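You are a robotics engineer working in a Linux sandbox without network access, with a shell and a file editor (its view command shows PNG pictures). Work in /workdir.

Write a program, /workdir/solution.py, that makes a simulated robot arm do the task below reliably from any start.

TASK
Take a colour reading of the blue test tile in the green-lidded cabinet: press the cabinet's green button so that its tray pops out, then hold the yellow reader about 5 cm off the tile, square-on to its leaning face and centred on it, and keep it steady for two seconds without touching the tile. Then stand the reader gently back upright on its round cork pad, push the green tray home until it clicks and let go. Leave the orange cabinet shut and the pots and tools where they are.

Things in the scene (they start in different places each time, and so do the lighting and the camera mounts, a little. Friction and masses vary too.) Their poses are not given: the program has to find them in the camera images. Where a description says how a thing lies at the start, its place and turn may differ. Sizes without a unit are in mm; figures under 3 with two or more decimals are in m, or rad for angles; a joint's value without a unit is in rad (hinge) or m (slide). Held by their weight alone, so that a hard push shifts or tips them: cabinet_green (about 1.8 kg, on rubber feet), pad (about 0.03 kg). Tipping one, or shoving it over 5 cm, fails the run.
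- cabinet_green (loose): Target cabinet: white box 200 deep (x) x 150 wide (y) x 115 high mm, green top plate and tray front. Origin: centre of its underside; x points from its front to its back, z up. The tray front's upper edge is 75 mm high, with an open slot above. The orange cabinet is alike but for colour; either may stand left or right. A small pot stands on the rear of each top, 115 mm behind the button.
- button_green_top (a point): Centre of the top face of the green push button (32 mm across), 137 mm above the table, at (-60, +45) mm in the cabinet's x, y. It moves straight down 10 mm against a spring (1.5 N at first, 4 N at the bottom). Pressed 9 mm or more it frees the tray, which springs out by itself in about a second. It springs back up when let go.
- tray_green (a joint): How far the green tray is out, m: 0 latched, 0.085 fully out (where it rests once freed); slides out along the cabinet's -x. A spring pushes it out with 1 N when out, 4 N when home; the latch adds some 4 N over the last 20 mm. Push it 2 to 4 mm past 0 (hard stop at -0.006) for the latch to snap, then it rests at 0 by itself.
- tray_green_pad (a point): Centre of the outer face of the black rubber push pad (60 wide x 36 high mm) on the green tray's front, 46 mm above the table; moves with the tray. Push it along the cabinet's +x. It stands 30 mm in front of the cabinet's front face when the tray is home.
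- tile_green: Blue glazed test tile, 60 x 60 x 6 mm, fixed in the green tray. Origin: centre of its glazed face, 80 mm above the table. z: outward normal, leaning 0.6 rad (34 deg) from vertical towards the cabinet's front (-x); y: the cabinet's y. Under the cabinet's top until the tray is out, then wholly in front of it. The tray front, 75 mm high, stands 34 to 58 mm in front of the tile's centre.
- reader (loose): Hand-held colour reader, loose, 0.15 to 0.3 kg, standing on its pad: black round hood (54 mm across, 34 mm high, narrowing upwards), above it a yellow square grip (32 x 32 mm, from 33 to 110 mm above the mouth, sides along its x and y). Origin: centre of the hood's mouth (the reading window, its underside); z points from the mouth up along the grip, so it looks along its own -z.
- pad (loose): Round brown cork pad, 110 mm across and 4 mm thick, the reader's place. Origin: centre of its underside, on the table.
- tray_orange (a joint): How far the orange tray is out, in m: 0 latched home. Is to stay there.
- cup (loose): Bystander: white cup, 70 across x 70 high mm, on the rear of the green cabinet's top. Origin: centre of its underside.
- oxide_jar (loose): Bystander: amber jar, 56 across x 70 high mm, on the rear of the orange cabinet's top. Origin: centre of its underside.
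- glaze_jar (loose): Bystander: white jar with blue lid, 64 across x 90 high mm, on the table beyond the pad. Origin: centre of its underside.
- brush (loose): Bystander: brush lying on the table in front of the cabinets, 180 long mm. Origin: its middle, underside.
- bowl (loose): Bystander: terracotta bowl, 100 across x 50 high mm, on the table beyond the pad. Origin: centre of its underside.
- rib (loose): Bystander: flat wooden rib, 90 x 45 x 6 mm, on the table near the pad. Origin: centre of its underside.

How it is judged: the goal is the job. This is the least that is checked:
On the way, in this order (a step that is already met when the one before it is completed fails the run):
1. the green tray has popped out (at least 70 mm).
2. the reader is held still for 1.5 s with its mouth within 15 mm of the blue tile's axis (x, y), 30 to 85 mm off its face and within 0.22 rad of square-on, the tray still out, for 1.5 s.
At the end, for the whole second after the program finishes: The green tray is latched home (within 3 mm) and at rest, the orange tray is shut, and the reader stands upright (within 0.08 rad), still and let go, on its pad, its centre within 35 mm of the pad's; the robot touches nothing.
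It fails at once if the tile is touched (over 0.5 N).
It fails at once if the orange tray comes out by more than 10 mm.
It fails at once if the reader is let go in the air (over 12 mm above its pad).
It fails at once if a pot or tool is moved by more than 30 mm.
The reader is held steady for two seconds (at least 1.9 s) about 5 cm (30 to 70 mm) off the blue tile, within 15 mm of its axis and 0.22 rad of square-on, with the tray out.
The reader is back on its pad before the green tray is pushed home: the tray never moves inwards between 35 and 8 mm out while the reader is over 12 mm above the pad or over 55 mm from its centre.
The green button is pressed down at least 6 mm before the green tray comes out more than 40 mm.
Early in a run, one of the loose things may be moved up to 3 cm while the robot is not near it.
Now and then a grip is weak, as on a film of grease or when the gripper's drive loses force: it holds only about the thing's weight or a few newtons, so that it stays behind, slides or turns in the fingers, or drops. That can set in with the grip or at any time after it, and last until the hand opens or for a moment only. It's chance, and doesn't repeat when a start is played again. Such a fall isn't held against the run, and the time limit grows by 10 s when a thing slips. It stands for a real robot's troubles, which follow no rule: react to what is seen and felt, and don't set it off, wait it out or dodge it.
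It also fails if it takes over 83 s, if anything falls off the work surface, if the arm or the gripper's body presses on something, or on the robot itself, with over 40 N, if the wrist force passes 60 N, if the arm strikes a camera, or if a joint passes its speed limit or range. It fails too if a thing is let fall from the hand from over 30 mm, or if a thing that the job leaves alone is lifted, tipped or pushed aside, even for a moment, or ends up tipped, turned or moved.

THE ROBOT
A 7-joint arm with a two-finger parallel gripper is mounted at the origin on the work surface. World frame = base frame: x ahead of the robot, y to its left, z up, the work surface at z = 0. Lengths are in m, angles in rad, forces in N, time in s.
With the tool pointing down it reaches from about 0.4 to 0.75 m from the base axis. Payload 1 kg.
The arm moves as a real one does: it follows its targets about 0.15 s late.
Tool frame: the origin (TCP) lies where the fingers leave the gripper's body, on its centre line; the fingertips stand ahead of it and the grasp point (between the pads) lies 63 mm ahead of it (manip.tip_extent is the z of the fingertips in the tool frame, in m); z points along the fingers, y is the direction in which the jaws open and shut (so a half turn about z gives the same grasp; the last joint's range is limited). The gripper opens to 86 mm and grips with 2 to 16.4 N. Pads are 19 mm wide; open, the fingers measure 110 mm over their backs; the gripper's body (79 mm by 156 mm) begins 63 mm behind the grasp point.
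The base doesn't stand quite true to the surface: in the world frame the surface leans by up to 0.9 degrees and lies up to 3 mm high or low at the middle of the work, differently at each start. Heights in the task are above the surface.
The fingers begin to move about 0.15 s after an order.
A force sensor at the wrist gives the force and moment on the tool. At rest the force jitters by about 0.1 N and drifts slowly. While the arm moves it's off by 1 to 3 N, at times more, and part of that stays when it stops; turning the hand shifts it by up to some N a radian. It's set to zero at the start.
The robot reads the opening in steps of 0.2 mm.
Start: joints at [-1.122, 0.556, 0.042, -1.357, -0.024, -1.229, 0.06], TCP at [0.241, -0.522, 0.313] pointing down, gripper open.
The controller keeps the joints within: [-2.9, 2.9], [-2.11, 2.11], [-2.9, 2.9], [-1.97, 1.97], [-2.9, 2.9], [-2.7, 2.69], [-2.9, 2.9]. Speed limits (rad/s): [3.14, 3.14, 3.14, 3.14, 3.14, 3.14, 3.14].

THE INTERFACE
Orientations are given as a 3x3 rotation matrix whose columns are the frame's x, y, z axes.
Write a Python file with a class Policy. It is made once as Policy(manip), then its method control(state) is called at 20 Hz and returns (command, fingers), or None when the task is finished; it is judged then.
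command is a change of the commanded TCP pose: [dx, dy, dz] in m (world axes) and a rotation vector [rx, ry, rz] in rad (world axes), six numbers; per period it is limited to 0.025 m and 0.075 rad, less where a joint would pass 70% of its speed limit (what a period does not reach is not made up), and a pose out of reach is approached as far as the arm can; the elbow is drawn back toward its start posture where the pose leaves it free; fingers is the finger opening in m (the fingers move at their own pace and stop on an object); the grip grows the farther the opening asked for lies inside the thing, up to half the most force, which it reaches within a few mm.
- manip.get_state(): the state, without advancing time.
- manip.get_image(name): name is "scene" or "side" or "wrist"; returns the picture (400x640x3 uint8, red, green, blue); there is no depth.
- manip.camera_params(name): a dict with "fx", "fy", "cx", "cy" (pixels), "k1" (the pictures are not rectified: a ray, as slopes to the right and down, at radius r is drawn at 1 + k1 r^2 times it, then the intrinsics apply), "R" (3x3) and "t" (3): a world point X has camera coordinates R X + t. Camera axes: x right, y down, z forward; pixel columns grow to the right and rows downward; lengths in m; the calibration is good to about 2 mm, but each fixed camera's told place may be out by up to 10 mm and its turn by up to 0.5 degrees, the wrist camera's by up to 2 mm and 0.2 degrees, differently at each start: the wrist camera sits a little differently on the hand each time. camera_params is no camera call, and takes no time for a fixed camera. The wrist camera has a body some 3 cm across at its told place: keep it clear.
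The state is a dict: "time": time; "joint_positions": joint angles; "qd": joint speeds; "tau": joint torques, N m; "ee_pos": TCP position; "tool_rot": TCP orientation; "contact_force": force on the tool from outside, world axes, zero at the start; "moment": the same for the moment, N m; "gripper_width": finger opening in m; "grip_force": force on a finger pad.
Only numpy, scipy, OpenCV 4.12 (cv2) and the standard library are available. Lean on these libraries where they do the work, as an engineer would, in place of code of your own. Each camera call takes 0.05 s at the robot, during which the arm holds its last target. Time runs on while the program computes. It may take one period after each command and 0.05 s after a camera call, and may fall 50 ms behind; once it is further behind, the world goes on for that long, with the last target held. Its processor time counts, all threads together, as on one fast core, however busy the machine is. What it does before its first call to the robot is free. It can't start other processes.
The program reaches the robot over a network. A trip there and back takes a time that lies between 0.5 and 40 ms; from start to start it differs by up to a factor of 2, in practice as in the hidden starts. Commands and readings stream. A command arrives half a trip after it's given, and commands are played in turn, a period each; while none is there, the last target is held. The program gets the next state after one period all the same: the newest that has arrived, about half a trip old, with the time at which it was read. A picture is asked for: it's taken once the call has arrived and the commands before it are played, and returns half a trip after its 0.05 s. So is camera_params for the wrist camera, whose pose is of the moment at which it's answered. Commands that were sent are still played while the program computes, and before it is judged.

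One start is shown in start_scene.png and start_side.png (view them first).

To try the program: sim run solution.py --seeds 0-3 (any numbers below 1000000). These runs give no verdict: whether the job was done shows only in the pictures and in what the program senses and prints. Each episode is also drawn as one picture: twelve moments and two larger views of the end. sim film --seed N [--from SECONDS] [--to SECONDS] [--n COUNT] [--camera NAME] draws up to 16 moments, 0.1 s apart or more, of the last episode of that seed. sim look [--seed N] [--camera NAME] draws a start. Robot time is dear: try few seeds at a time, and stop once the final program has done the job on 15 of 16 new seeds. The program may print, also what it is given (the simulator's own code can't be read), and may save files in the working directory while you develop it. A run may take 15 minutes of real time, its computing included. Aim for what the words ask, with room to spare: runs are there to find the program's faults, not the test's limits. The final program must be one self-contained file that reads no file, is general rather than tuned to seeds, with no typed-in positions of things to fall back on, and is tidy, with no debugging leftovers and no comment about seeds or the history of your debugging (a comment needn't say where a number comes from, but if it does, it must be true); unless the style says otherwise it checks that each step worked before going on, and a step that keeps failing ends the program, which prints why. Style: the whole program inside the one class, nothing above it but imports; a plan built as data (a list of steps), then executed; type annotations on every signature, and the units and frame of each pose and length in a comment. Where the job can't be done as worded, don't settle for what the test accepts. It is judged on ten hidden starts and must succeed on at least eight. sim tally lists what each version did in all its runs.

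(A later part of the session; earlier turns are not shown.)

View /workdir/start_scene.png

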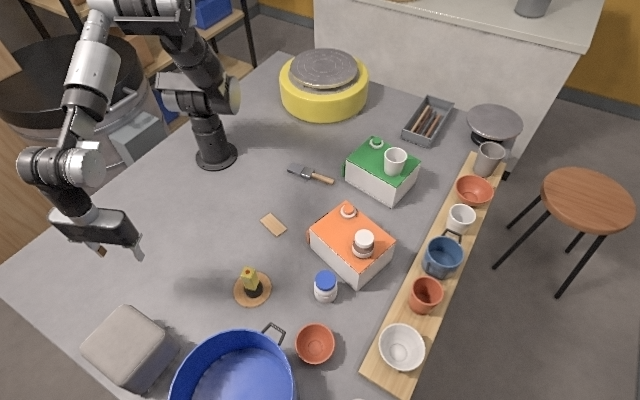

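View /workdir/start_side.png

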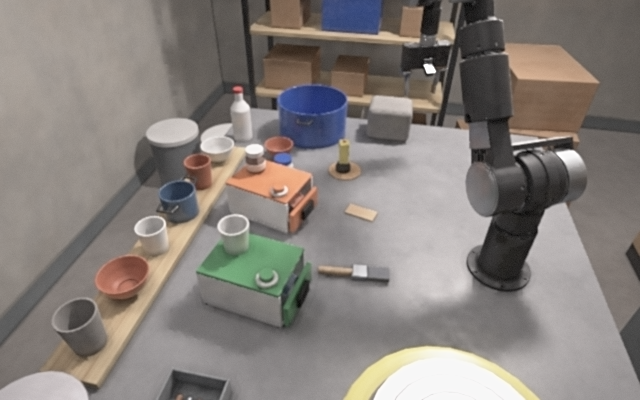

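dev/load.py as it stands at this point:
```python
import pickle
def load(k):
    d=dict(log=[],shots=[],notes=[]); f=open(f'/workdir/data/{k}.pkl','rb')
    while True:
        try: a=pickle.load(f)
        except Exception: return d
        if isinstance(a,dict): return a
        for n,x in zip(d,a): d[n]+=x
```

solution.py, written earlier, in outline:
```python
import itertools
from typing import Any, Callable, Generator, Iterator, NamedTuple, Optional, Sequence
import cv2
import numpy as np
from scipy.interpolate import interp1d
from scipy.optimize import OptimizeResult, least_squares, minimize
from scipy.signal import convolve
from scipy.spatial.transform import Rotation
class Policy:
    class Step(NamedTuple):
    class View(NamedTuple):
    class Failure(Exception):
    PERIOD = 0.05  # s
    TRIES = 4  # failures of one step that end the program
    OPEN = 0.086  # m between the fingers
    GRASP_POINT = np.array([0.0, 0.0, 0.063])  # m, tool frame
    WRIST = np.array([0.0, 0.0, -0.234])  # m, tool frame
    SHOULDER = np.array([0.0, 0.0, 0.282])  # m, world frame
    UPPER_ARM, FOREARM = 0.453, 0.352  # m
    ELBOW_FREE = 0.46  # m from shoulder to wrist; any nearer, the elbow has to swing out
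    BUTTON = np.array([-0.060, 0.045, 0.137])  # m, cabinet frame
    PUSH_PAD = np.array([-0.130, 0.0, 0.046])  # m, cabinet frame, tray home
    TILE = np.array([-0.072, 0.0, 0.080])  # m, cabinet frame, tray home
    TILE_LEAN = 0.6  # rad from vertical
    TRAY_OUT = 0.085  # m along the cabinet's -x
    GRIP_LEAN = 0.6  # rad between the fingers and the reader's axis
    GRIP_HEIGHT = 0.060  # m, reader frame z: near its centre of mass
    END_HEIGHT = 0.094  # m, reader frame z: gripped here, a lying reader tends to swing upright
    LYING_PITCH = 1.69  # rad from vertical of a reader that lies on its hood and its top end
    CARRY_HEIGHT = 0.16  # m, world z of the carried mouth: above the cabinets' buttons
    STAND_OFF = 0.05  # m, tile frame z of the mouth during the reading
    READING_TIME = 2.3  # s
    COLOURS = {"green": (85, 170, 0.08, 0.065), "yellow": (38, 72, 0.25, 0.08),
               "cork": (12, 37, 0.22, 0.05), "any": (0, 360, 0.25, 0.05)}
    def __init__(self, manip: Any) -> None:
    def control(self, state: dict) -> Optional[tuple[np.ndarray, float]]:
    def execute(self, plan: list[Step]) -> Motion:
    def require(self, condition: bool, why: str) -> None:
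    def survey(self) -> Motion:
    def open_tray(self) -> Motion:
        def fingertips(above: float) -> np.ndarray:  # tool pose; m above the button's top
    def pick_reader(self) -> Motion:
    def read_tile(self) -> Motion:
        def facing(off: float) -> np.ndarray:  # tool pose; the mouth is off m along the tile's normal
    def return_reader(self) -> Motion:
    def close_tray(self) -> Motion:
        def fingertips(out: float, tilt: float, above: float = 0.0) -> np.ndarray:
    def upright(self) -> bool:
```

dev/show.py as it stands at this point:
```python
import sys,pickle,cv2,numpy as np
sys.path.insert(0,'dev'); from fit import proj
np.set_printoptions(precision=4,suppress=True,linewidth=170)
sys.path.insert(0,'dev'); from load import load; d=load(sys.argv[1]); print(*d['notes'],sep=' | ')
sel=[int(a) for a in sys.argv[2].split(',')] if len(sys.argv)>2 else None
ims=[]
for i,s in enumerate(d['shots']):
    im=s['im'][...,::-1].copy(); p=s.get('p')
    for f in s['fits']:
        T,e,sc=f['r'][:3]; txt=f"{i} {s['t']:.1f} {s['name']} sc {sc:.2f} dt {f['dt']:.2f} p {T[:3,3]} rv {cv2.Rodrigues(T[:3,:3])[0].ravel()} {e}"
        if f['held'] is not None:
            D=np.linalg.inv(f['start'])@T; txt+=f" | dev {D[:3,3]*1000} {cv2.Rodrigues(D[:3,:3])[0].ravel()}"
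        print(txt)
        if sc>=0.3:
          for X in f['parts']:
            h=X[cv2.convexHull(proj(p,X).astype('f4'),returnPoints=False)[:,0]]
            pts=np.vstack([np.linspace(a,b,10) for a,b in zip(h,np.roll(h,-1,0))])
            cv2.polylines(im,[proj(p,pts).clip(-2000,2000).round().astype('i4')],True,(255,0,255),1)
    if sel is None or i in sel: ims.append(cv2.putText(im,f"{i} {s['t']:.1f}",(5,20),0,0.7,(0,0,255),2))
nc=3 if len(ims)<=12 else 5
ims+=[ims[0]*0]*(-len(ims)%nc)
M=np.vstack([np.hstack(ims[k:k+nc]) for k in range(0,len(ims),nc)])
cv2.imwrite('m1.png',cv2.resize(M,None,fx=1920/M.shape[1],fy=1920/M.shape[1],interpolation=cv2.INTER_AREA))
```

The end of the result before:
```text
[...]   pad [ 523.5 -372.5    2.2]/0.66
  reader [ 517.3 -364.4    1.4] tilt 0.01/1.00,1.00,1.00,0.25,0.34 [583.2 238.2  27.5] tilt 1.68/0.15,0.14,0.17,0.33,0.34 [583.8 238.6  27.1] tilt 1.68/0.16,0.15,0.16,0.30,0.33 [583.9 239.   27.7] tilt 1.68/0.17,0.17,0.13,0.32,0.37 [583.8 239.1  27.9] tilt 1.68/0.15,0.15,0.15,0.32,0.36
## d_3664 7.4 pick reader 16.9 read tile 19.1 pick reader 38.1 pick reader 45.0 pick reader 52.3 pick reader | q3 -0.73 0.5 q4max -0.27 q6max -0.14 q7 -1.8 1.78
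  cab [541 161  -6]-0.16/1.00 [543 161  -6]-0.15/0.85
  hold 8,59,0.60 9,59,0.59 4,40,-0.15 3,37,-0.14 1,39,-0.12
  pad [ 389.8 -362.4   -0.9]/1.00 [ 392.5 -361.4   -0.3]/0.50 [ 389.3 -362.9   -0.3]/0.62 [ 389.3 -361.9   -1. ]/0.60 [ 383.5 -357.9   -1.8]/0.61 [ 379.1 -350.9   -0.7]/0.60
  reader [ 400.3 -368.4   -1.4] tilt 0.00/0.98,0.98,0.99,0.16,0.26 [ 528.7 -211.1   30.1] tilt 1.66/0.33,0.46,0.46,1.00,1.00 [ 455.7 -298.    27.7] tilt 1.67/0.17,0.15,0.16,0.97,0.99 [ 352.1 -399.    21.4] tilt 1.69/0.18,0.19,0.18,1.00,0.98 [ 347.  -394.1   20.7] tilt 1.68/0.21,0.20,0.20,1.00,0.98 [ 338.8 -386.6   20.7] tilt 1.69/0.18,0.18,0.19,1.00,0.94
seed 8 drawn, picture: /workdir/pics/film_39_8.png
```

```bash
cd /workdir; sed -i 's/        if sc>=0.3:/        if sc>=0.55 and sc>=max(g["r"][2] for g in s["fits"] if g["r"][2]<9 or sc==9)-0.45:/' dev/show.py; python3 dev/show.py d_3648 4,5,6,7,8,9,12,13,14,15,16,17 >/dev/null; cp m1.png m2.png; python3 dev/show.py d_3664 9,10,11,12,13,14,15,16,17,18,19,20,21,22,23,24,25,26,27,28 | cut -c1-110 | grep "sc 9"
```

View /workdir/m2.png

View /workdir/m1.png

```text
7 15.8 wrist sc 9.00 dt 0.16 p [ 0.4012 -0.3766 -0.0003] rv [-0.0071  0.0015  1.556 ] [ 7.744  -0.5388 58.5254
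8 16.9 wrist sc 9.00 dt 0.16 p [ 0.4014 -0.3786  0.0115] rv [-0.0169  0.0121  1.5561] [ 8.8234 -0.322  59.4567
12 25.4 wrist sc 9.00 dt 0.20 p [ 0.6112 -0.2322 -0.0146] rv [ 0.0174  0.1124 -0.2549] [ 3.5172 -0.1946 39.716
13 27.4 wrist sc 9.00 dt 0.14 p [ 0.6136 -0.233   0.1195] rv [ 0.0152  0.0973 -0.255 ] [ 2.6715 -0.0619 37.328
14 31.9 wrist sc 9.00 dt 0.14 p [ 0.3853 -0.3633  0.0473] rv [-0.0448 -0.0095 -2.354 ] [ 1.3068 -0.0842 38.764
```

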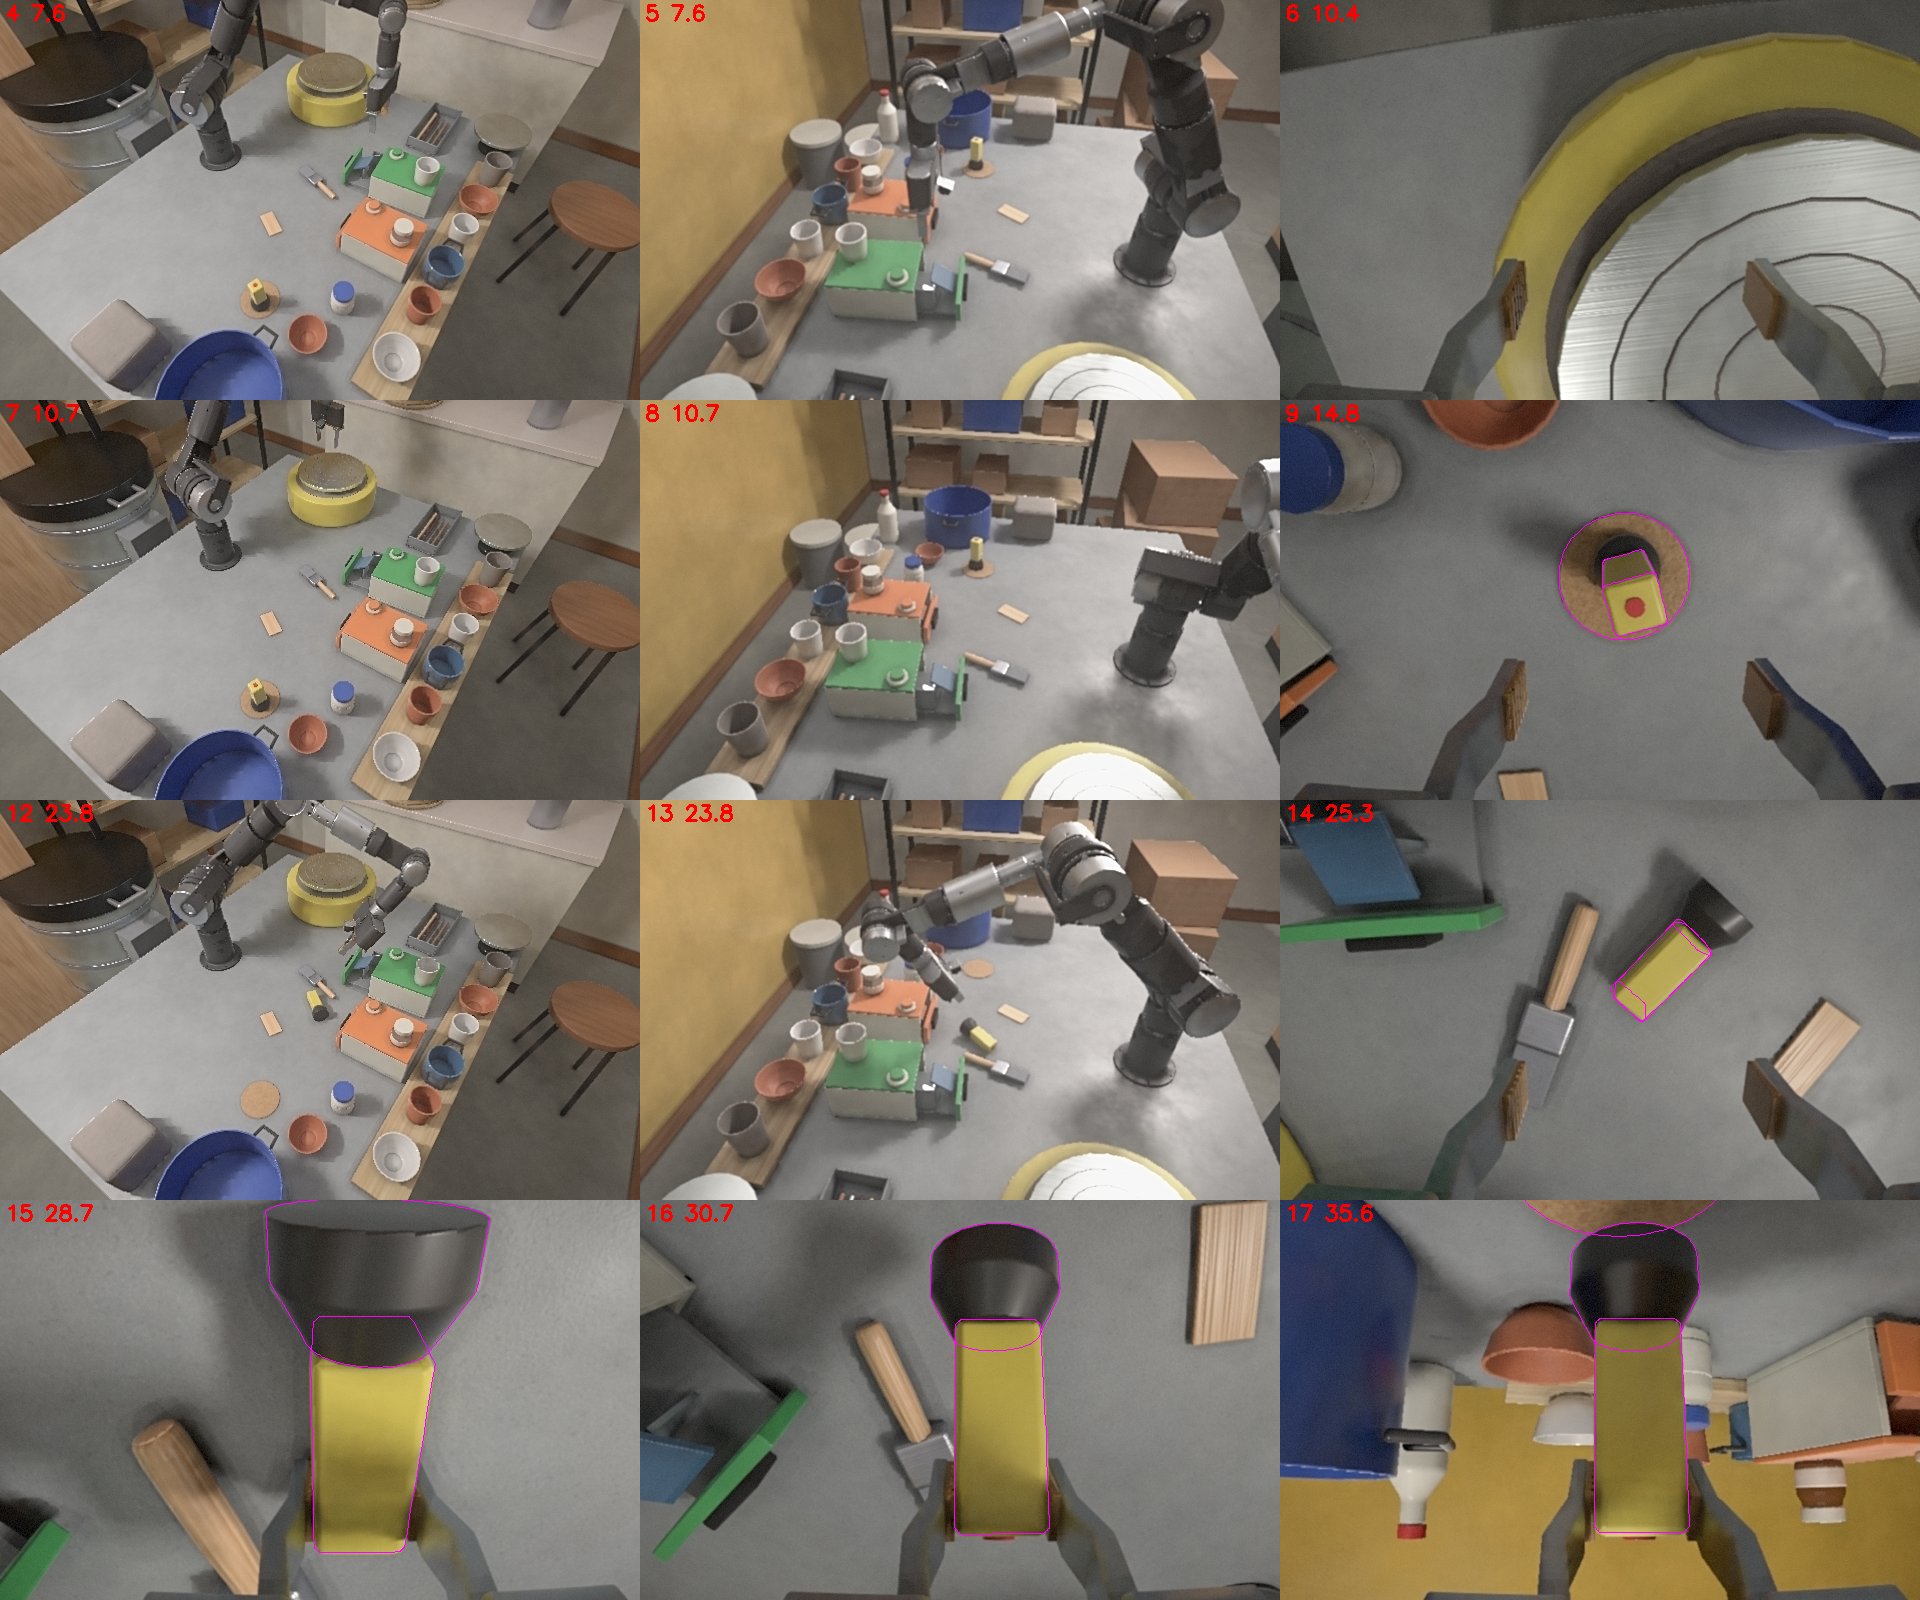

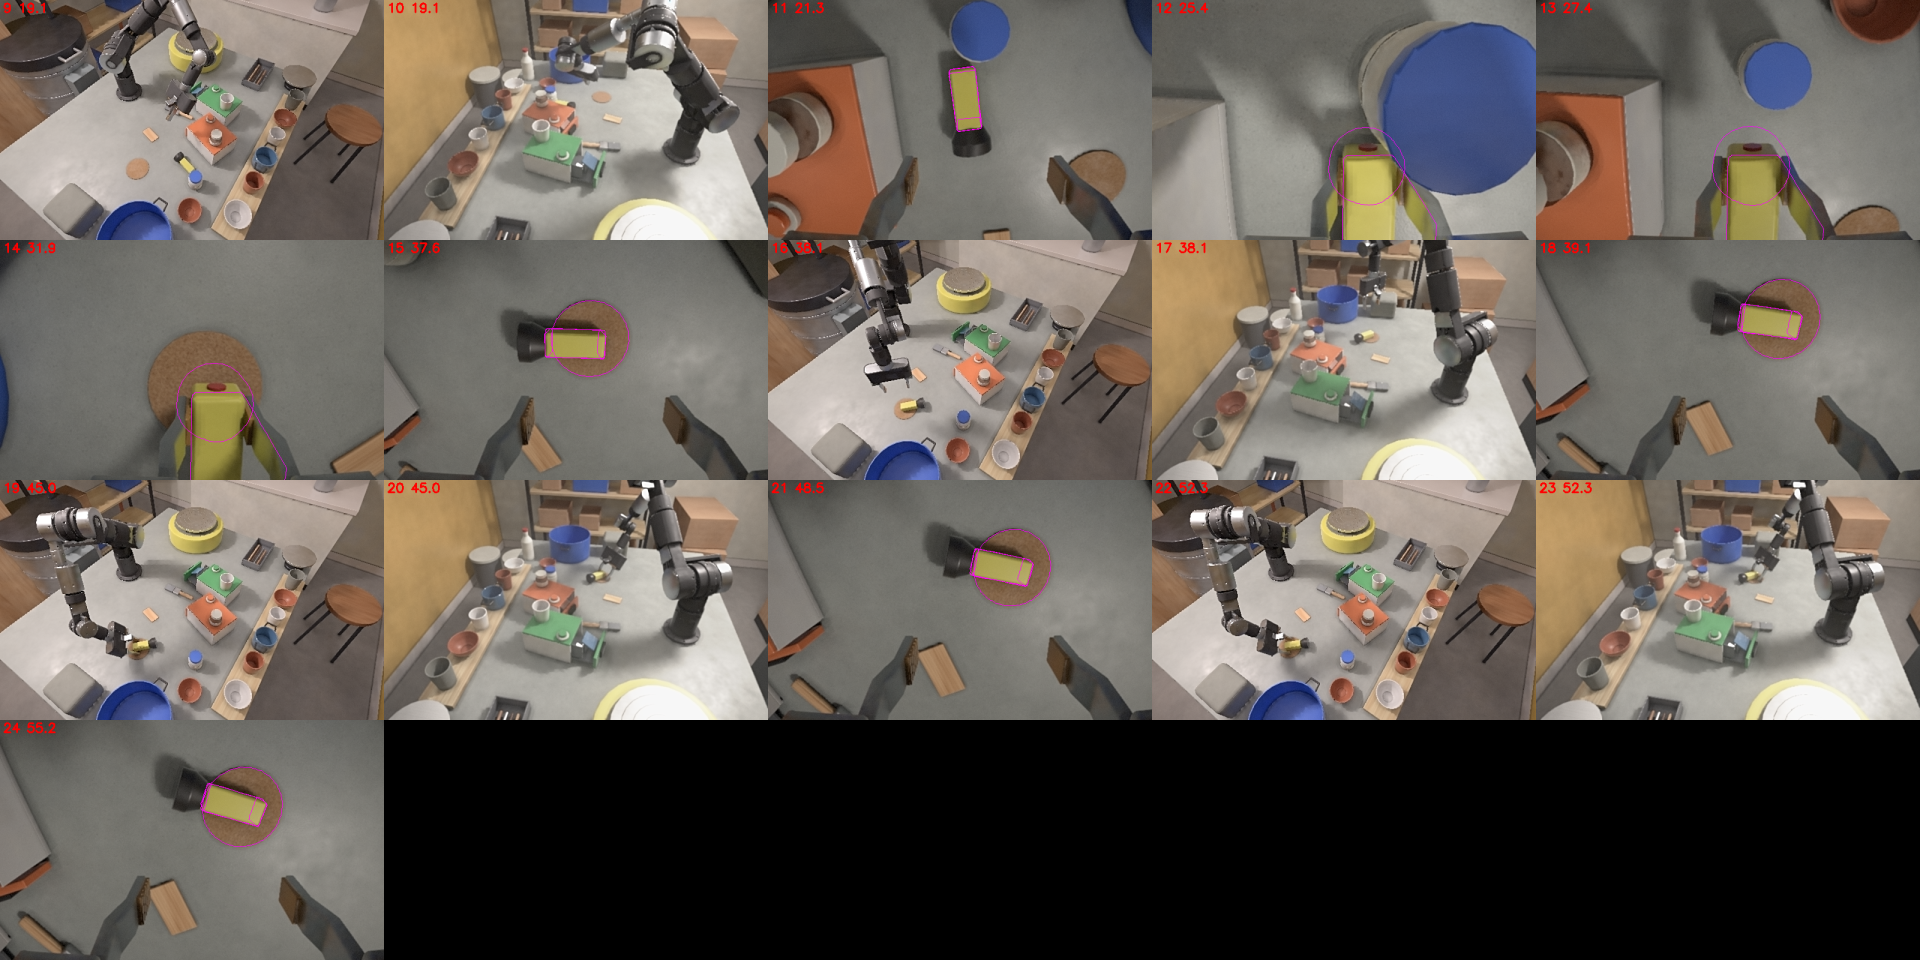

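```bash
cd /workdir; python3 dev/show.py d_4624 17,18,19 >/dev/null; cp m1.png m2.png; python3 dev/show.py d_4672 9,10,11,12,13,14,15,16,17,18,19,20,21,22,23,24,25,26,27,28 >/dev/null; python3 -c "
import cv2,numpy as np; cv2.imwrite('m1.png',np.vstack([cv2.imread('m2.png'),cv2.imread('m1.png')]))"; sim film --seed 9 --from 17.8 --to 19.3 --n 12 --camera scene
cat > dev/spot.py <<'E'
import sys,cv2,numpy as np,glob,pickle
sys.path.insert(0,'.'); sys.path.insert(0,'dev')
from solution import Policy as P
from load import load
np.set_printoptions(precision=2,suppress=True,linewidth=200)
class M:
    tip_extent=0.0749
    def get_image(s,n): return s.d[n][0]
    def camera_params(s,n): return s.d[n][1]
m=M(); pairs=[(k,pickle.load(open(f'data/start_{k}.pkl','rb'))) for k in range(14)]
for f in sorted(sum([glob.glob(f'data/{t}_*.pkl') for t in sys.argv[1:]],[])):
    S=load(f[5:-4])['shots']
    pairs+=[(f[5:-4]+f':{i}',{s['name']:(s['im'],s['p']) for s in S[i:i+2]}) for i,s in enumerate(S[:-1]) if s['name']=='scene' and S[i+1]['name']=='side' and i]
for k,m.d in pairs:
    p=P(m); o=[]
    for n in ('scene','side'):
        v=p.look(n); o.append(n)
        for b in p.blobs(v,'yellow',10):
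            s=p.on_level(v,b,.05).mean(0); a=cv2.contourArea(b)*(np.linalg.norm(s-v.pose[:3,3])/v.matrix[0,0])**2
            if .2<np.hypot(*s[:2])<.8 and a<.01: o.append(f'{s[:2]}{a*1e4:.0f}')
    print(k,*o)
E
python3 dev/spot.py c d
```

View /workdir/m1.png

```text
picture: /workdir/pics/part_2_9.png
0 scene [ 0.47 -0.31]21 [-0.32  0.48]49 side [ 0.5  -0.33]23
1 scene [ 0.48 -0.29]16 side [0.17 0.36]93 [ 0.49 -0.33]18
2 scene [ 0.5  -0.29]19 [-0.3   0.47]41 side [-0.02  0.4 ]2 [-0.01  0.38]1 [0.23 0.36]72 [ 0.5  -0.33]21
3 scene [ 0.51 -0.28]15 [-0.37  0.48]52 side [0.25 0.36]58 [ 0.54 -0.32]16
4 scene [ 0.5 -0.3]15 side [0.16 0.35]94 [ 0.51 -0.32]19
5 scene [ 0.39 -0.34]17 side [0.2  0.35]70 [ 0.39 -0.38]14
6 scene [ 0.52 -0.21]19 [-0.51  0.18]6 [-0.52  0.33]17 side [ 0.54 -0.25]17
7 scene [ 0.51 -0.36]17 [0.03 0.74]9 side [0.3 0.4]30 [ 0.51 -0.43]12
8 scene [ 0.43 -0.26]15 [0.24 0.63]3 side [0.17 0.37]95 [ 0.45 -0.27]19
9 scene [ 0.51 -0.36]15 side [0.   0.37]5 [0.22 0.36]56 [ 0.52 -0.39]11
10 scene [ 0.56 -0.32]23 side [ 0.58 -0.36]14
11 scene [ 0.39 -0.37]23 side [ 0.42 -0.42]5
12 scene [ 0.47 -0.21]21 [-0.53  0.27]14 [-0.52  0.55]27 side [0.16 0.35]99 [ 0.48 -0.25]15
13 scene [ 0.45 -0.19]24 side [0.17 0.35]90 [ 0.48 -0.25]15
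c_0:4 scene [ 0.45 -0.19]28 side [0.17 0.35]94 [ 0.48 -0.25]15
c_2656:4 scene [ 0.47 -0.21]22 side [0.16 0.35]100 [ 0.48 -0.25]15
c_3648:4 scene [ 0.51 -0.36]16 [0.17 0.56]6 [0.1  0.56]3 [0.08 0.63]9 [0.24 0.73]24 [0.03 0.74]7 side [0.26 0.36]57 [ 0.52 -0.43]10
c_3664:4 scene [ 0.39 -0.37]21 side [0.3  0.41]42 [ 0.42 -0.41]7
c_3776:4 scene [ 0.56 -0.32]21 [0.33 0.58]41 [-0.48  0.18]17 [-0.49  0.26]3 side [ 0.58 -0.36]13
c_4624:4 scene [ 0.51 -0.36]14 side [-0.    0.37]3 [0.32 0.44]1 [0.23 0.37]23 [ 0.52 -0.39]8
c_4672:4 scene [ 0.43 -0.26]15 side [0.17 0.37]93 [ 0.45 -0.27]21
c_9456:4 scene [ 0.43 -0.41]25 [0.23 0.76]23 side [0.16 0.36]92 [ 0.43 -0.44]15
d_3648:4 scene [ 0.51 -0.36]16 [0.17 0.56]9 [0.06 0.53]11 [0.07 0.63]11 [0.23 0.73]25 [0.03 0.74]9 side [0.26 0.36]57 [ 0.52 -0.43]10
d_3648:7 scene [ 0.51 -0.36]16 [0.04 0.73]48 side [0.29 0.39]34 [ 0.51 -0.43]12
d_3648:12 scene [ 0.46 -0.02]15 [0.17 0.56]5 [0.06 0.65]3 [0.03 0.73]11 side [0.27 0.37]48 [0.44 0.03]6
d_3664:4 scene [ 0.39 -0.37]22 side [0.3  0.41]43 [ 0.42 -0.42]6
d_3664:9 scene [ 0.58 -0.24]21 side [0.31 0.41]33
d_3664:16 scene [ 0.41 -0.36]35 side [0.34 0.47]1 [ 0.4 -0.3]7
d_3664:19 scene [ 0.41 -0.37]37 side [0.34 0.46]2 [ 0.4 -0.3]9
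d_3664:22 scene [ 0.41 -0.36]38 side [0.34 0.47]1 [ 0.4 -0.3]10
d_4624:4 scene [ 0.51 -0.35]15 side [0.33 0.46]1 [-0.    0.38]3 [0.32 0.44]1 [0.23 0.37]24 [ 0.52 -0.39]8
d_4624:17 scene [0.58 0.16]5 [-0.06  0.57]11 side [0.   0.37]5 [0.23 0.37]53
d_4624:20 scene [0.58 0.16]5 side [-0.    0.38]3 [0.24 0.38]42
d_4624:23 scene [0.58 0.16]5 side [-0.    0.38]4 [0.23 0.37]57
d_4624:26 scene [0.58 0.16]5 side [-0.    0.37]4 [0.23 0.37]55
d_4672:4 scene [ 0.43 -0.26]14 [0.3  0.57]97 side [0.17 0.37]93 [ 0.45 -0.27]20
d_4672:9 scene [0.27 0.06]17 side [0.17 0.37]88 [0.27 0.12]21
d_4672:12 scene [0.27 0.06]12 [-0.63  0.35]3 side [0.29 0.41]50 [0.07 0.35]23
d_4672:20 scene [ 0.46 -0.37]32 side [0.17 0.37]93 [ 0.45 -0.32]2
```

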